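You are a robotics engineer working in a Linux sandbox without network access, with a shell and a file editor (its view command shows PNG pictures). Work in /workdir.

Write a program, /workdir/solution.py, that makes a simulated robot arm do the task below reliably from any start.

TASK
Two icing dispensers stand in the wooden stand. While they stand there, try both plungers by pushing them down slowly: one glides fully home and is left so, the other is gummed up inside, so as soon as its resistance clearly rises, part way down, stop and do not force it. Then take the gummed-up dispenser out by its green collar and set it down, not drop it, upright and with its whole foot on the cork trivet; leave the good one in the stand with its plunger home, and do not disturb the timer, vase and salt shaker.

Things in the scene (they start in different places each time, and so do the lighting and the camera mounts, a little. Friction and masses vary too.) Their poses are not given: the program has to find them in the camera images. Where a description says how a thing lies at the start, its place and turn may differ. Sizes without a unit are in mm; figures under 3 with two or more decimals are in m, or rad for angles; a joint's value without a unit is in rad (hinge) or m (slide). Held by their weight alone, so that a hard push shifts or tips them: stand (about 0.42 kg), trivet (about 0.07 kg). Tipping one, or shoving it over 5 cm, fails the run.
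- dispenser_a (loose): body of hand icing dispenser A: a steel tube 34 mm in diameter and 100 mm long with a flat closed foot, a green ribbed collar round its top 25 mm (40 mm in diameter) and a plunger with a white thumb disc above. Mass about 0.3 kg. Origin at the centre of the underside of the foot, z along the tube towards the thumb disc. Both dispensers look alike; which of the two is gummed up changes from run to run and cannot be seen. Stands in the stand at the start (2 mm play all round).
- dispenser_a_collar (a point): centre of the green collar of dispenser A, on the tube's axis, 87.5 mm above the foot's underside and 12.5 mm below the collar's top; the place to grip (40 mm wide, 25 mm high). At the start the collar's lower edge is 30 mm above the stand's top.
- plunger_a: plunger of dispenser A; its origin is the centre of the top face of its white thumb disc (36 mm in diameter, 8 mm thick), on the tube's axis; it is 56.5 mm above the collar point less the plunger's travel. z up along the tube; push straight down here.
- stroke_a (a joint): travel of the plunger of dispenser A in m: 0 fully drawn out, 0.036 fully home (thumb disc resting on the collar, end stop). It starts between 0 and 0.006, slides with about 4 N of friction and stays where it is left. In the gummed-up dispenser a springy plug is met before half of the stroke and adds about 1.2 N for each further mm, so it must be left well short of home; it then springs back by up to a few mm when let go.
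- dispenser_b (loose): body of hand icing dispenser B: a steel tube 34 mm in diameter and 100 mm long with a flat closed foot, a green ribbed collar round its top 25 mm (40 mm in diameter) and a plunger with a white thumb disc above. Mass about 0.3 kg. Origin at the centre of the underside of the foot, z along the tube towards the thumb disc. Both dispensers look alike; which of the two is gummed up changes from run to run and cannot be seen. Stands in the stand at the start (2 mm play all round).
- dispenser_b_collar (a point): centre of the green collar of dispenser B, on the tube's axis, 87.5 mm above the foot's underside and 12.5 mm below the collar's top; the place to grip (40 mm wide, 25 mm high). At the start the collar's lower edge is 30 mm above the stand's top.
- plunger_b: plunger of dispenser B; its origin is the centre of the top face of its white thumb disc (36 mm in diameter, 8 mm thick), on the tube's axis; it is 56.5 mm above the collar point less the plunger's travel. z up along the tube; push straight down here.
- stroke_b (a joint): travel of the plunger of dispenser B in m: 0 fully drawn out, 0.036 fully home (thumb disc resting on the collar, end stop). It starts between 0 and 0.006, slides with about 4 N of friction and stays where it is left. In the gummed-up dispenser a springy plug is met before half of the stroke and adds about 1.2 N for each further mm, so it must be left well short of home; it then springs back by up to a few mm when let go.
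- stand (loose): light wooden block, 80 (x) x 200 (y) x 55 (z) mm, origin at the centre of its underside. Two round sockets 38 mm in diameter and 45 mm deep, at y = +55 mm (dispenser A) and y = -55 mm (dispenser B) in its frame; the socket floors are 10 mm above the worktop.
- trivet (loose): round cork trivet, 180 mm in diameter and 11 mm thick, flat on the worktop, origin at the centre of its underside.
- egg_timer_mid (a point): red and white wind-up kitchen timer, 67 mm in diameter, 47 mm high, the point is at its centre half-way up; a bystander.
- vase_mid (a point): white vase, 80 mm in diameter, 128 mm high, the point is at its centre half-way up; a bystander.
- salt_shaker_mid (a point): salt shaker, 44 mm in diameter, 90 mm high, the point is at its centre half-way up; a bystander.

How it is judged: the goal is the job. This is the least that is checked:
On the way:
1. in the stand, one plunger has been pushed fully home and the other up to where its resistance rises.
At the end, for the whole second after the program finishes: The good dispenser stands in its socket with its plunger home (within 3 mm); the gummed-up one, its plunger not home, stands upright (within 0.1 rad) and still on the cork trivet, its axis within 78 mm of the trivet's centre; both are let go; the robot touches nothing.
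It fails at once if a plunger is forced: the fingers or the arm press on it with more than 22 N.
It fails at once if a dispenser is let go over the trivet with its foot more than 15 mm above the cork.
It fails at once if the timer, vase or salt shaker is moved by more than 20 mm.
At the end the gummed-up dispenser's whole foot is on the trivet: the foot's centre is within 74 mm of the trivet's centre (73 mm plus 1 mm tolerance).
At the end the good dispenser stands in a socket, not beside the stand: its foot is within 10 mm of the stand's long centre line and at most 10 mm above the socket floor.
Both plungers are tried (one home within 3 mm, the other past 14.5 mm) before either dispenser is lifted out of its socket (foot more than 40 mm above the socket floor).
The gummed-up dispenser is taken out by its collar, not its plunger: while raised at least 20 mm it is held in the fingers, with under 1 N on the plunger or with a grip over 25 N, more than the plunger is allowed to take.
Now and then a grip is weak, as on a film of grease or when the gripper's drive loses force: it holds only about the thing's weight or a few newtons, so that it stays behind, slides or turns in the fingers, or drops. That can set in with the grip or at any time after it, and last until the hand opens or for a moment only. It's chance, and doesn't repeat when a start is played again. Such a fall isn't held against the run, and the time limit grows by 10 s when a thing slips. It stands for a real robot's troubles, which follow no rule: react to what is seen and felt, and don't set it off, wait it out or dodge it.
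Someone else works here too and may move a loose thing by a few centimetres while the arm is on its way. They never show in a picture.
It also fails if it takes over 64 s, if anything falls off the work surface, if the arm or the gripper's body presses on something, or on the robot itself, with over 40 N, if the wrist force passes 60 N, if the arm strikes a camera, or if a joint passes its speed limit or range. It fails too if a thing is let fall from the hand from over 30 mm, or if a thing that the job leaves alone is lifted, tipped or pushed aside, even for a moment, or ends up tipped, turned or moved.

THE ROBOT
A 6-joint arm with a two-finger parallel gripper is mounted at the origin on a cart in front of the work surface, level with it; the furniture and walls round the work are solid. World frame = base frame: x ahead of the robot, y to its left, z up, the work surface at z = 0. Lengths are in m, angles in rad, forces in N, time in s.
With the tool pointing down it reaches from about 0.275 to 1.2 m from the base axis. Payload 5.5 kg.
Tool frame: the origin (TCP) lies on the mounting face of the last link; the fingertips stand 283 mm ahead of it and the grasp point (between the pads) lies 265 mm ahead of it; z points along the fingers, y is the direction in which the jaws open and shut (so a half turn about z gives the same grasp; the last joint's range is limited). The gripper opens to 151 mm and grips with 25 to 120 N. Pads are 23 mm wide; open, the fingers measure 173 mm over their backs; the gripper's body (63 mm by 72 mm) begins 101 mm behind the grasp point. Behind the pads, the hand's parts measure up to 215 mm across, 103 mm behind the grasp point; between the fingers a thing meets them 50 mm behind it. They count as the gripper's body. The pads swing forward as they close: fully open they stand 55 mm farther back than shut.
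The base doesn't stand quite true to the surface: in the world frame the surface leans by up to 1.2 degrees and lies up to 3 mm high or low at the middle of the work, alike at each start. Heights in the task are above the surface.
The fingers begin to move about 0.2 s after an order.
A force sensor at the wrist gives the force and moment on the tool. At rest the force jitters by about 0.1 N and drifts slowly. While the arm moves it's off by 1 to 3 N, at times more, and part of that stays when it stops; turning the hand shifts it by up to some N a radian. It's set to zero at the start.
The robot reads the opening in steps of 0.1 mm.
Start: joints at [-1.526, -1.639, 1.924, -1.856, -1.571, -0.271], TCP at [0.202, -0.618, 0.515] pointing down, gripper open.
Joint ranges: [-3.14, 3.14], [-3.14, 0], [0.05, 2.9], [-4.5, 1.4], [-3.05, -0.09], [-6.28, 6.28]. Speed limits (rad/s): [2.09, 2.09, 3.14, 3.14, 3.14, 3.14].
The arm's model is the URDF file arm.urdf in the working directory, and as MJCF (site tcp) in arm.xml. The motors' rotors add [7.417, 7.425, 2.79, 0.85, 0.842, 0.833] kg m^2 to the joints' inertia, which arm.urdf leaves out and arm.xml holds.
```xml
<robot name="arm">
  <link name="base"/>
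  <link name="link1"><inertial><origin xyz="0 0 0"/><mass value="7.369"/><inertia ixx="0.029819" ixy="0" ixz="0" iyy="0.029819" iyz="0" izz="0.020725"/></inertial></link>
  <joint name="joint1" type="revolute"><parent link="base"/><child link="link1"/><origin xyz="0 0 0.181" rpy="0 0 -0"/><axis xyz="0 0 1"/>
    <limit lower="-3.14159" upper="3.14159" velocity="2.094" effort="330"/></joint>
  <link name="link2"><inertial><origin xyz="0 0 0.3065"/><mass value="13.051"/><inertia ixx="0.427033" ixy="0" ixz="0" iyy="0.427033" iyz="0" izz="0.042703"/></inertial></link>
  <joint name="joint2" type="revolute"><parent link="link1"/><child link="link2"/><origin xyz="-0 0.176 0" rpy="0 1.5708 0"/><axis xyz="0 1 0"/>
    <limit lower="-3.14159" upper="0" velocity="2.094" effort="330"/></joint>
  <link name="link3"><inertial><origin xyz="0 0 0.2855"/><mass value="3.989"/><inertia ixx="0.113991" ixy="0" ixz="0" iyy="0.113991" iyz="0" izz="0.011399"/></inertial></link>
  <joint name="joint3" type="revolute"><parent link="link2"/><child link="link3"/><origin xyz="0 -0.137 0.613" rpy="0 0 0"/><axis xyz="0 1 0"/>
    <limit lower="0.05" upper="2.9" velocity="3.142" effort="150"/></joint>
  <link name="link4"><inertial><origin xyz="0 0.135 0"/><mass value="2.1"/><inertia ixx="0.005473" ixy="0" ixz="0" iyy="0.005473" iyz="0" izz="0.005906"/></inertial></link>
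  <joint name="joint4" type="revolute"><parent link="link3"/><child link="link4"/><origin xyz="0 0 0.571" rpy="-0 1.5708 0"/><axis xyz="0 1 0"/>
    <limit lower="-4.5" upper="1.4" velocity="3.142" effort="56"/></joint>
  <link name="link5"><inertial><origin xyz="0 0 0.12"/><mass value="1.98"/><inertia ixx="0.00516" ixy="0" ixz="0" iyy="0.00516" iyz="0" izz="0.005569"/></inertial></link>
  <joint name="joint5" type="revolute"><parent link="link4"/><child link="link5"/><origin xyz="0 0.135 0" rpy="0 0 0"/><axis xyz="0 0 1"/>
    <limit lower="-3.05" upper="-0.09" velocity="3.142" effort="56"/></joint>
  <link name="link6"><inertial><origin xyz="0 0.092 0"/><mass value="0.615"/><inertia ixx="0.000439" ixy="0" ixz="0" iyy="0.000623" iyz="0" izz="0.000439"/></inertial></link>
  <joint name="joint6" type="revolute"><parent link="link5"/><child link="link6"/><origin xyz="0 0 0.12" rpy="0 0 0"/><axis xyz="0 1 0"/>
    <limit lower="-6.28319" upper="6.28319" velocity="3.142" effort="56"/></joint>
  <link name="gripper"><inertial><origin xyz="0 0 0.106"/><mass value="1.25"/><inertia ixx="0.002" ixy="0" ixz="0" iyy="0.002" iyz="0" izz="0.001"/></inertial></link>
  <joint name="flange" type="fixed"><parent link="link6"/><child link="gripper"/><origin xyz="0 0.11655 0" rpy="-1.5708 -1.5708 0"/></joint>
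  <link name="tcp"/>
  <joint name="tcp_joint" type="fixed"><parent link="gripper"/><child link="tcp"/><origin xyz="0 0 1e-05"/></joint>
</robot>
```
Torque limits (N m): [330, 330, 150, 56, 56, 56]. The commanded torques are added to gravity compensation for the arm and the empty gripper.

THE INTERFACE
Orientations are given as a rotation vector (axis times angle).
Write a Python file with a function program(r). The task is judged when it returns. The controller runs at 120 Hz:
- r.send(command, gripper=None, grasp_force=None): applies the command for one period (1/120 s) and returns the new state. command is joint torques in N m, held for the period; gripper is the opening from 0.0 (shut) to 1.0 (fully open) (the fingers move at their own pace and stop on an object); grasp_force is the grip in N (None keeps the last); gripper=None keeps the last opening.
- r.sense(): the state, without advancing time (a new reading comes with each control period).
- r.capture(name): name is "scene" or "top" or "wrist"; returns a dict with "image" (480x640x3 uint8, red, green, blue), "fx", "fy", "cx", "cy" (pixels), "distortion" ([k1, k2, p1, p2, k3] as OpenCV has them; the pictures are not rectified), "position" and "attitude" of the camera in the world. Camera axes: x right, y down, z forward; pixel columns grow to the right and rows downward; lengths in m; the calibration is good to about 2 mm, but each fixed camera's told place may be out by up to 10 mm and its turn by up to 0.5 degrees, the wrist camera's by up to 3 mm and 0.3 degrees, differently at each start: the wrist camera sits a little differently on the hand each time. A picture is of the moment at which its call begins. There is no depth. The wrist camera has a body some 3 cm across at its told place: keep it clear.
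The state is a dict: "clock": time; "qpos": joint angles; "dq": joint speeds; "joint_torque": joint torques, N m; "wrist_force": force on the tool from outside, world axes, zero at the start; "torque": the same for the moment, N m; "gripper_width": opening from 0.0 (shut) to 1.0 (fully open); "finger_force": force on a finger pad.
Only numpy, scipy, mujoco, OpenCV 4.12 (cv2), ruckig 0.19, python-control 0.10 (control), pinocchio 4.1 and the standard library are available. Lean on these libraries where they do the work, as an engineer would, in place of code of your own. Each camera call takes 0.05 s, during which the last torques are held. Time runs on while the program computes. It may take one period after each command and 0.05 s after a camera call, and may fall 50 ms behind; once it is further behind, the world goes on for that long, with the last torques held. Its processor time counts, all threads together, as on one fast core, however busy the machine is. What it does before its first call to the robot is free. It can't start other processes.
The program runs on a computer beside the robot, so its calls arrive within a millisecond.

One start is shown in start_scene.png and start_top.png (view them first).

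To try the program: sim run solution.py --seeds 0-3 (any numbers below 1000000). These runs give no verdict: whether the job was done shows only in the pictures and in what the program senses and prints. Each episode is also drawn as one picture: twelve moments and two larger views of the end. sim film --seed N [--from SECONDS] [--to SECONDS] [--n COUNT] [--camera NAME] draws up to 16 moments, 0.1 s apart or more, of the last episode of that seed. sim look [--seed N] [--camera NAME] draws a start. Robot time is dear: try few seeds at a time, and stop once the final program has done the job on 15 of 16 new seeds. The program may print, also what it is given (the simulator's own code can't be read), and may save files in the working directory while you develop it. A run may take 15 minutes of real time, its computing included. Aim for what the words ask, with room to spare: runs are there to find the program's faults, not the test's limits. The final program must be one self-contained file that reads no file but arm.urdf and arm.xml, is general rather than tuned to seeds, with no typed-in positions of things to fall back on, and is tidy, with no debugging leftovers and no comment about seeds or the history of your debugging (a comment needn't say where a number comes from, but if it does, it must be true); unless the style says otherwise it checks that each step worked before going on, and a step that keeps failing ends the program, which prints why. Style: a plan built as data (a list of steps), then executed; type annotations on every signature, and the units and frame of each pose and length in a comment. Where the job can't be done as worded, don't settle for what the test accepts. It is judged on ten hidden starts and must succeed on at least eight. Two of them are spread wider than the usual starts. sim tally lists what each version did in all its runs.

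```bash
cd /workdir; ls -la; cat arm.xml; sim --help; nproc
```

View /workdir/start_scene.png

View /workdir/start_top.png

```text
total 960
drwxr-xr-x  3 agent agent   4096 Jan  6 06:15 .
drwxr-xr-x 23 root  root    4096 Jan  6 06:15 ..
-rw-r--r--  1 agent agent   2861 Jan  1  1970 arm.urdf
-rw-r--r--  1 agent agent   1915 Jan  1  1970 arm.xml
drwxr-xr-x  2 agent agent   4096 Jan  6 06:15 pics
-rw-r--r--  1 agent agent 401860 Jan  1  1970 start_scene.png
-rw-r--r--  1 agent agent 555531 Jan  1  1970 start_top.png
<mujoco model="arm">
  <compiler angle="radian" eulerseq="XYZ"/>
  <worldbody>
    <body name="link1" pos="0 0 0.181" euler="0 0 -0">
      <joint name="joint1" axis="0 0 1" range="-3.14159 3.14159" armature="7.42"/>
      <inertial pos="0 0 0" mass="7.369" fullinertia="0.029819 0.029819 0.020725 0 0 0"/>
      <body name="link2" pos="-0 0.176 0" euler="0 1.5708 0">
        <joint name="joint2" axis="0 1 0" range="-3.14159 0" armature="7.43"/>
        <inertial pos="0 0 0.3065" mass="13.051" fullinertia="0.427033 0.427033 0.042703 0 0 0"/>
        <body name="link3" pos="0 -0.137 0.613" euler="0 0 0">
          <joint name="joint3" axis="0 1 0" range="0.05 2.9" armature="2.79"/>
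          <inertial pos="0 0 0.2855" mass="3.989" fullinertia="0.113991 0.113991 0.011399 0 0 0"/>
          <body name="link4" pos="0 0 0.571" euler="-0 1.5708 0">
            <joint name="joint4" axis="0 1 0" range="-4.5 1.4" armature="0.85"/>
            <inertial pos="0 0.135 0" mass="2.1" fullinertia="0.005473 0.005473 0.005906 0 0 0"/>
            <body name="link5" pos="0 0.135 0" euler="0 0 0">
              <joint name="joint5" axis="0 0 1" range="-3.05 -0.09" armature="0.842"/>
              <inertial pos="0 0 0.12" mass="1.98" fullinertia="0.00516 0.00516 0.005569 0 0 0"/>
              <body name="link6" pos="0 0 0.12" euler="0 0 0">
                <joint name="joint6" axis="0 1 0" range="-6.28319 6.28319" armature="0.833"/>
                <inertial pos="0 0.092 0" mass="0.615" fullinertia="0.000439 0.000623 0.000439 0 0 0"/>
                <body name="gripper" pos="0 0.11655 0" euler="-1.5708 -1.5708 0">
                  <inertial pos="0 0 0.106" mass="1.25" diaginertia="0.002 0.002 0.001"/>
                  <site name="tcp" pos="0 0 1e-05"/>
                </body>
              </body>
            </body>
          </body>
        </body>
      </body>
    </body>
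  </worldbody>
</mujoco>usage: sim [-h] {run,look,film,tally} ...

positional arguments:
  {run,look,film,tally}

options:
  -h, --help            show this help message and exit
4
```

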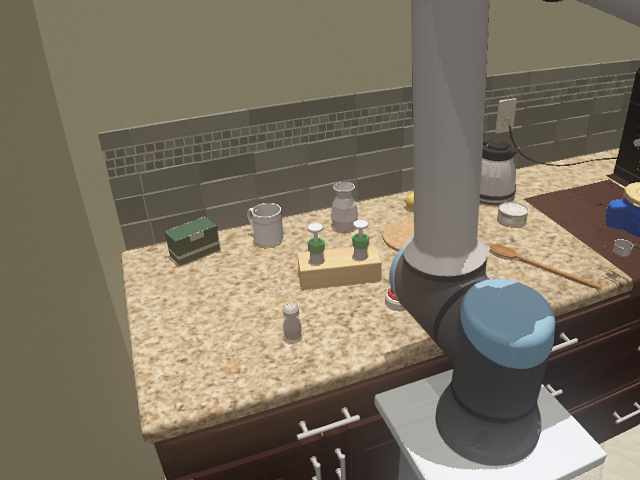

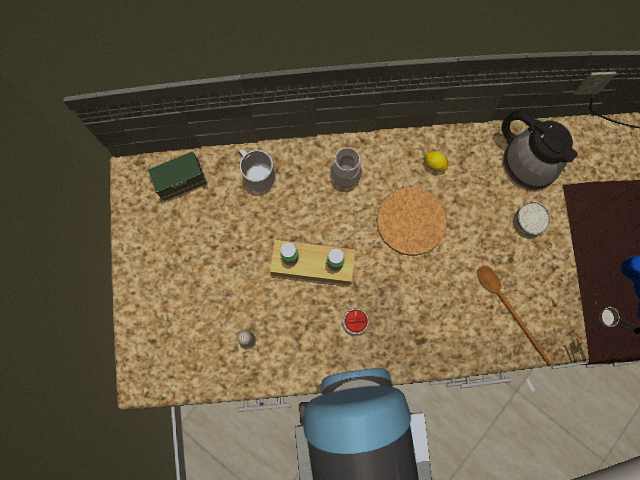

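```bash
cd /workdir; sim run -h; sim look -h; sim film -h; sim tally; for s in 1 2 3 4 5 6; do sim look --seed $s --camera top; done; sim look --seed 1 --camera wrist; ls pics; python3 -V
```

```text
usage: sim run [-h] [--seeds SEEDS] [--film] program

positional arguments:
  program

options:
  -h, --help     show this help message and exit
  --seeds SEEDS
  --film
usage: sim look [-h] [--seed SEED] [--camera CAMERA]

options:
  -h, --help       show this help message and exit
  --seed SEED
  --camera CAMERA
usage: sim film [-h] [--seed SEED] [--from START] [--to STOP] [--n N]
                [--camera CAMERA]

options:
  -h, --help       show this help message and exit
  --seed SEED
  --from START
  --to STOP
  --n N
  --camera CAMERA
no runs yet
picture: /workdir/pics/look_1.png
picture: /workdir/pics/look_2.png
picture: /workdir/pics/look_3.png
picture: /workdir/pics/look_4.png
picture: /workdir/pics/look_5.png
picture: /workdir/pics/look_6.png
picture: /workdir/pics/look_7.png
look_1.png
look_2.png
look_3.png
look_4.png
look_5.png
look_6.png
look_7.png
Python 3.13.15
```

```bash
cd /workdir; python3 -c "
import cv2,numpy as np
im=[cv2.imread(f'pics/look_{i}.png') for i in range(1,8)]
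print([i.shape for i in im])
cv2.imwrite('pics/m.png',np.vstack([np.hstack(im[0:2]),np.hstack(im[2:4]),np.hstack(im[4:6])]))"
```

View /workdir/pics/m.png

View /workdir/pics/look_7.png

```text
[(480, 640, 3), (480, 640, 3), (480, 640, 3), (480, 640, 3), (480, 640, 3), (480, 640, 3), (480, 640, 3)]
```

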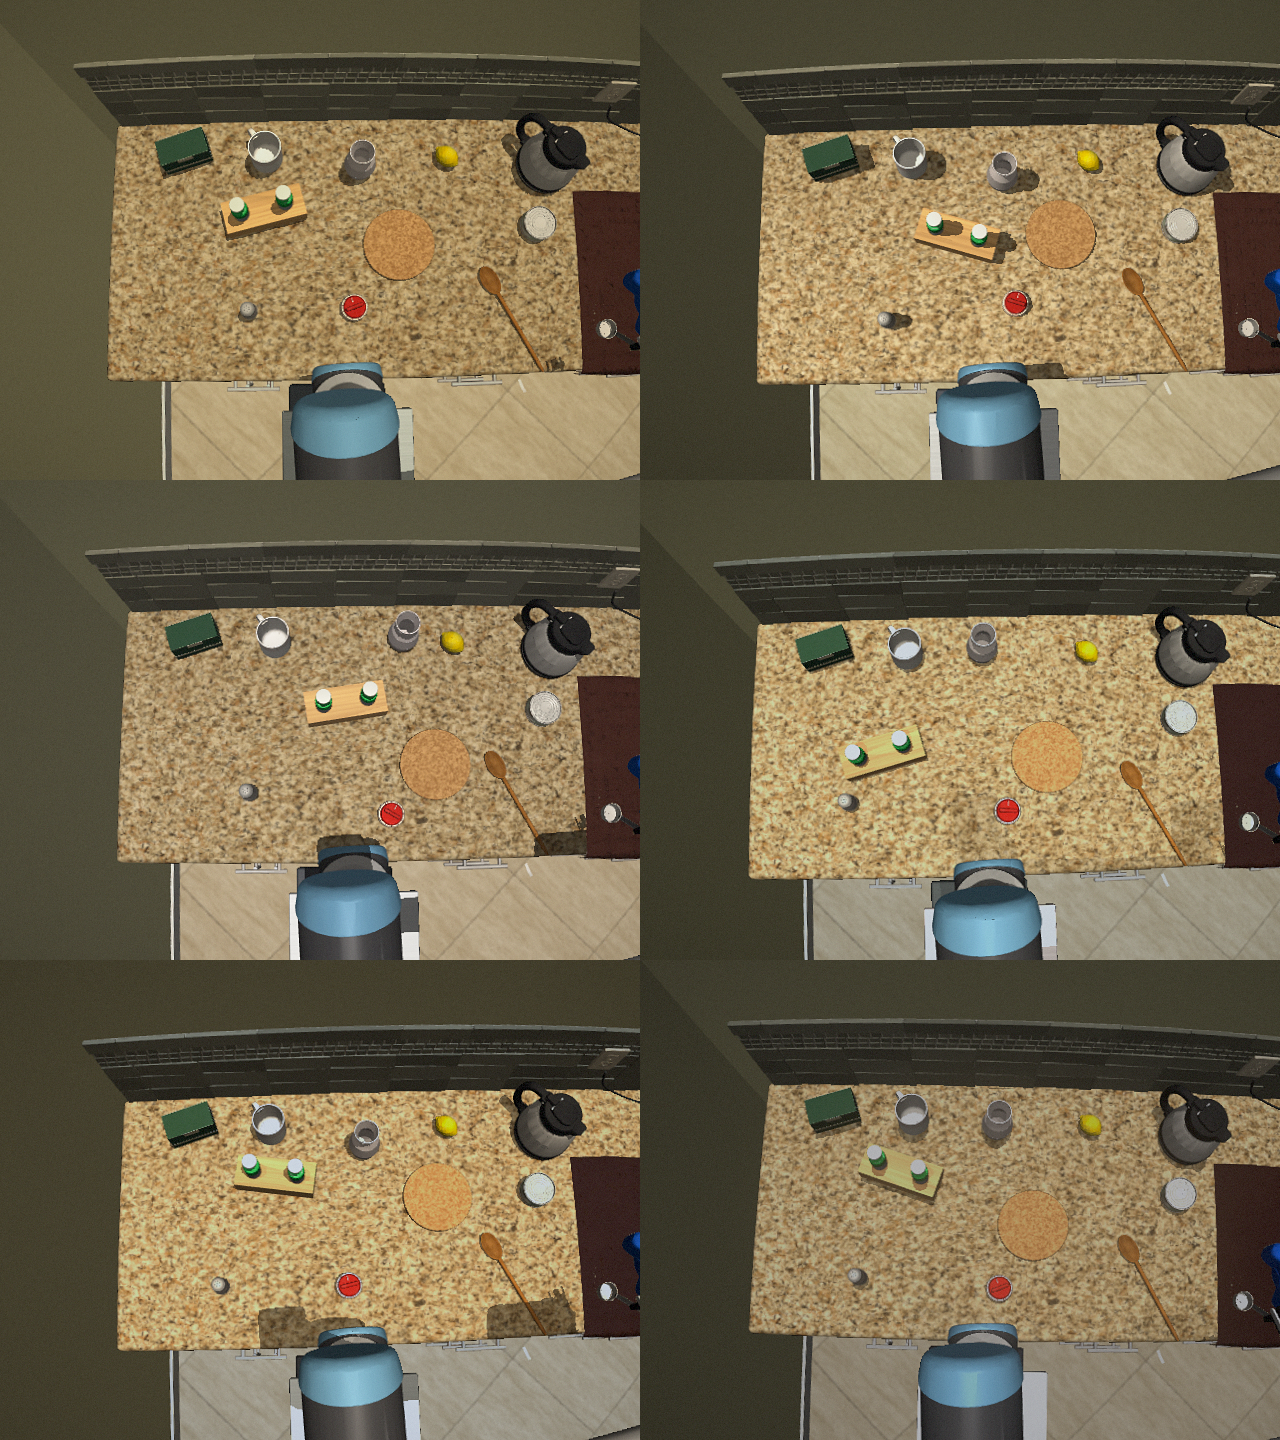

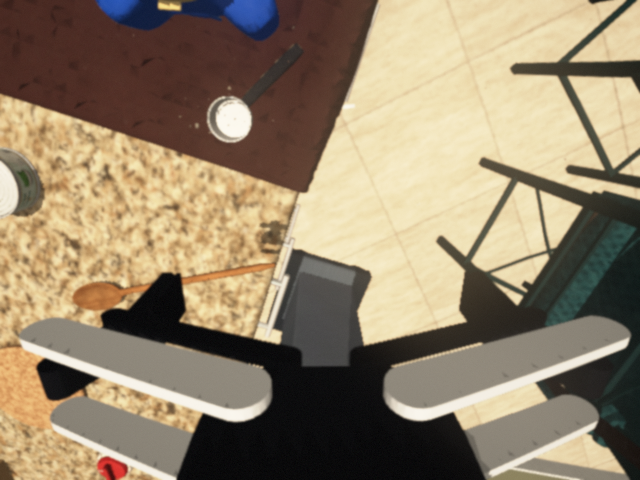

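```bash
cd /workdir; mkdir -p dev; cat > dev/p0.py <<'E'
import numpy as np, pickle, mujoco
from scipy.spatial.transform import Rotation as Ro
def program(r):
    s=r.sense(); print(s)
    m=mujoco.MjModel.from_xml_path('arm.xml'); d=mujoco.MjData(m); d.qpos[:]=s['qpos']; mujoco.mj_forward(m,d)
    p=d.site_xpos[0]; R=d.site_xmat[0].reshape(3,3); print(p,R)
    out={}
    for n in ('top','scene','wrist'):
        c=r.capture(n); out[n]=c; print(n,{k:v for k,v in c.items() if k!='image'})
    print(R.T@(np.array(c['position'])-p), R.T@Ro.from_rotvec(c['attitude']).as_matrix())
    pickle.dump(out,open('dev/c0.pkl','wb'))
    print(r.sense())
E
sim run dev/p0.py --seeds 1; ls dev pics
```

```text
seed 1: ran (1.45 s)
  peaks (forces smoothed over 0.04 s; joint_speed as a share of its limit): {'wrist_N': 0.48, 'joint_speed': 0.0}
  printed:
    {'clock': 0.0, 'qpos': array([-1.52599627, -1.63831044,  1.92515629, -1.85601218, -1.57079073,
           -0.2709866 ]), 'dq': array([-0.00053977,  0.00056119, -0.00247497, -0.00013102,  0.00310193,
            0.00239406]), 'joint_torque': array([ 1.53399010e-01, -4.14131565e+01, -4.69603453e+01, -4.51855791e+00,
            1.23330389e-02,  3.53488079e-02]), 'wrist_force': array([0., 0., 0.]), 'torque': array([0.00922941, 0.00615259, 0.00347774]), 'finger_force': 0.0, 'gripper_width': 0.9996684350132626}
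    [ 0.20186714 -0.6177046   0.51429317] [[ 3.10567763e-01 -9.50551240e-01 -7.12303539e-05]
     [-9.50549936e-01 -3.10567459e-01  1.63481681e-03]
     [-1.57609898e-03 -4.40013392e-04 -9.99998661e-01]]
    top {'fx': 591.8114494473588, 'fy': 591.8114494473588, 'cx': 320.8775345681335, 'cy': 247.51098855845922, 'distortion': array([-0.18493391,  0.        ,  0.        ,  0.        ,  0.        ]), 'position': array([0.28474329, 0.09114775, 1.45385909]), 'attitude': array([-2.11618233,  2.1544755 , -0.20238383])}
    scene {'fx': 552.3221476590267, 'fy': 552.3221476590267, 'cx': 335.38760967192627, 'cy': 231.7563700180341, 'distortion': array([-0.12689447,  0.        ,  0.        ,  0.        ,  0.        ]), 'position': array([-0.49382905,  0.49157627,  0.78229737]), 'attitude': array([-1.32170587,  1.92032148, -1.09230741])}
    wrist {'fx': 351.1090701819929, 'fy': 351.1090701819929, 'cx': 316.9374920793602, 'cy': 234.6124543950243, 'distortion': array([-0.05490814,  0.        ,  0.        ,  0.        ,  0.        ]), 'position': array([ 0.23443901, -0.70284356,  0.45491315]), 'attitude': array([ 0.47933062, -3.00523795, -0.52362425])}
    [ 0.09113819 -0.00449371  0.05923843] [[ 4.69325865e-04 -9.41625959e-01 -3.36660559e-01]
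     [ 9.99999890e-01  4.34485051e-04  1.78825255e-04]
     [-2.21125216e-05 -3.36660606e-01  9.41626059e-01]]
    {'clock': 0.15, 'qpos': array([-1.52597823, -1.63832559,  1.92514666, -1.85600832, -1.57081818,
           -0.27101612]), 'dq': array([-0.00194583,  0.00021803, -0.00099703, -0.00070877, -0.00136306,
           -0.00185277]), 'joint_torque': array([ 1.61585181e-01, -4.14126441e+01, -4.69948988e+01, -4.50066688e+00,
           -1.22393499e-02,  1.77377332e-02]), 'wrist_force': array([ 0.06219937, -0.000103  ,  0.01251342]), 'torque': array([0.00075513, 0.0048183 , 0.00840876]), 'finger_force': 0.0, 'gripper_width': 0.9996684350132626}
1 run
dev:
c0.pkl
p0.py

pics:
look_1.png
look_2.png
look_3.png
look_4.png
look_5.png
look_6.png
look_7.png
m.png
```

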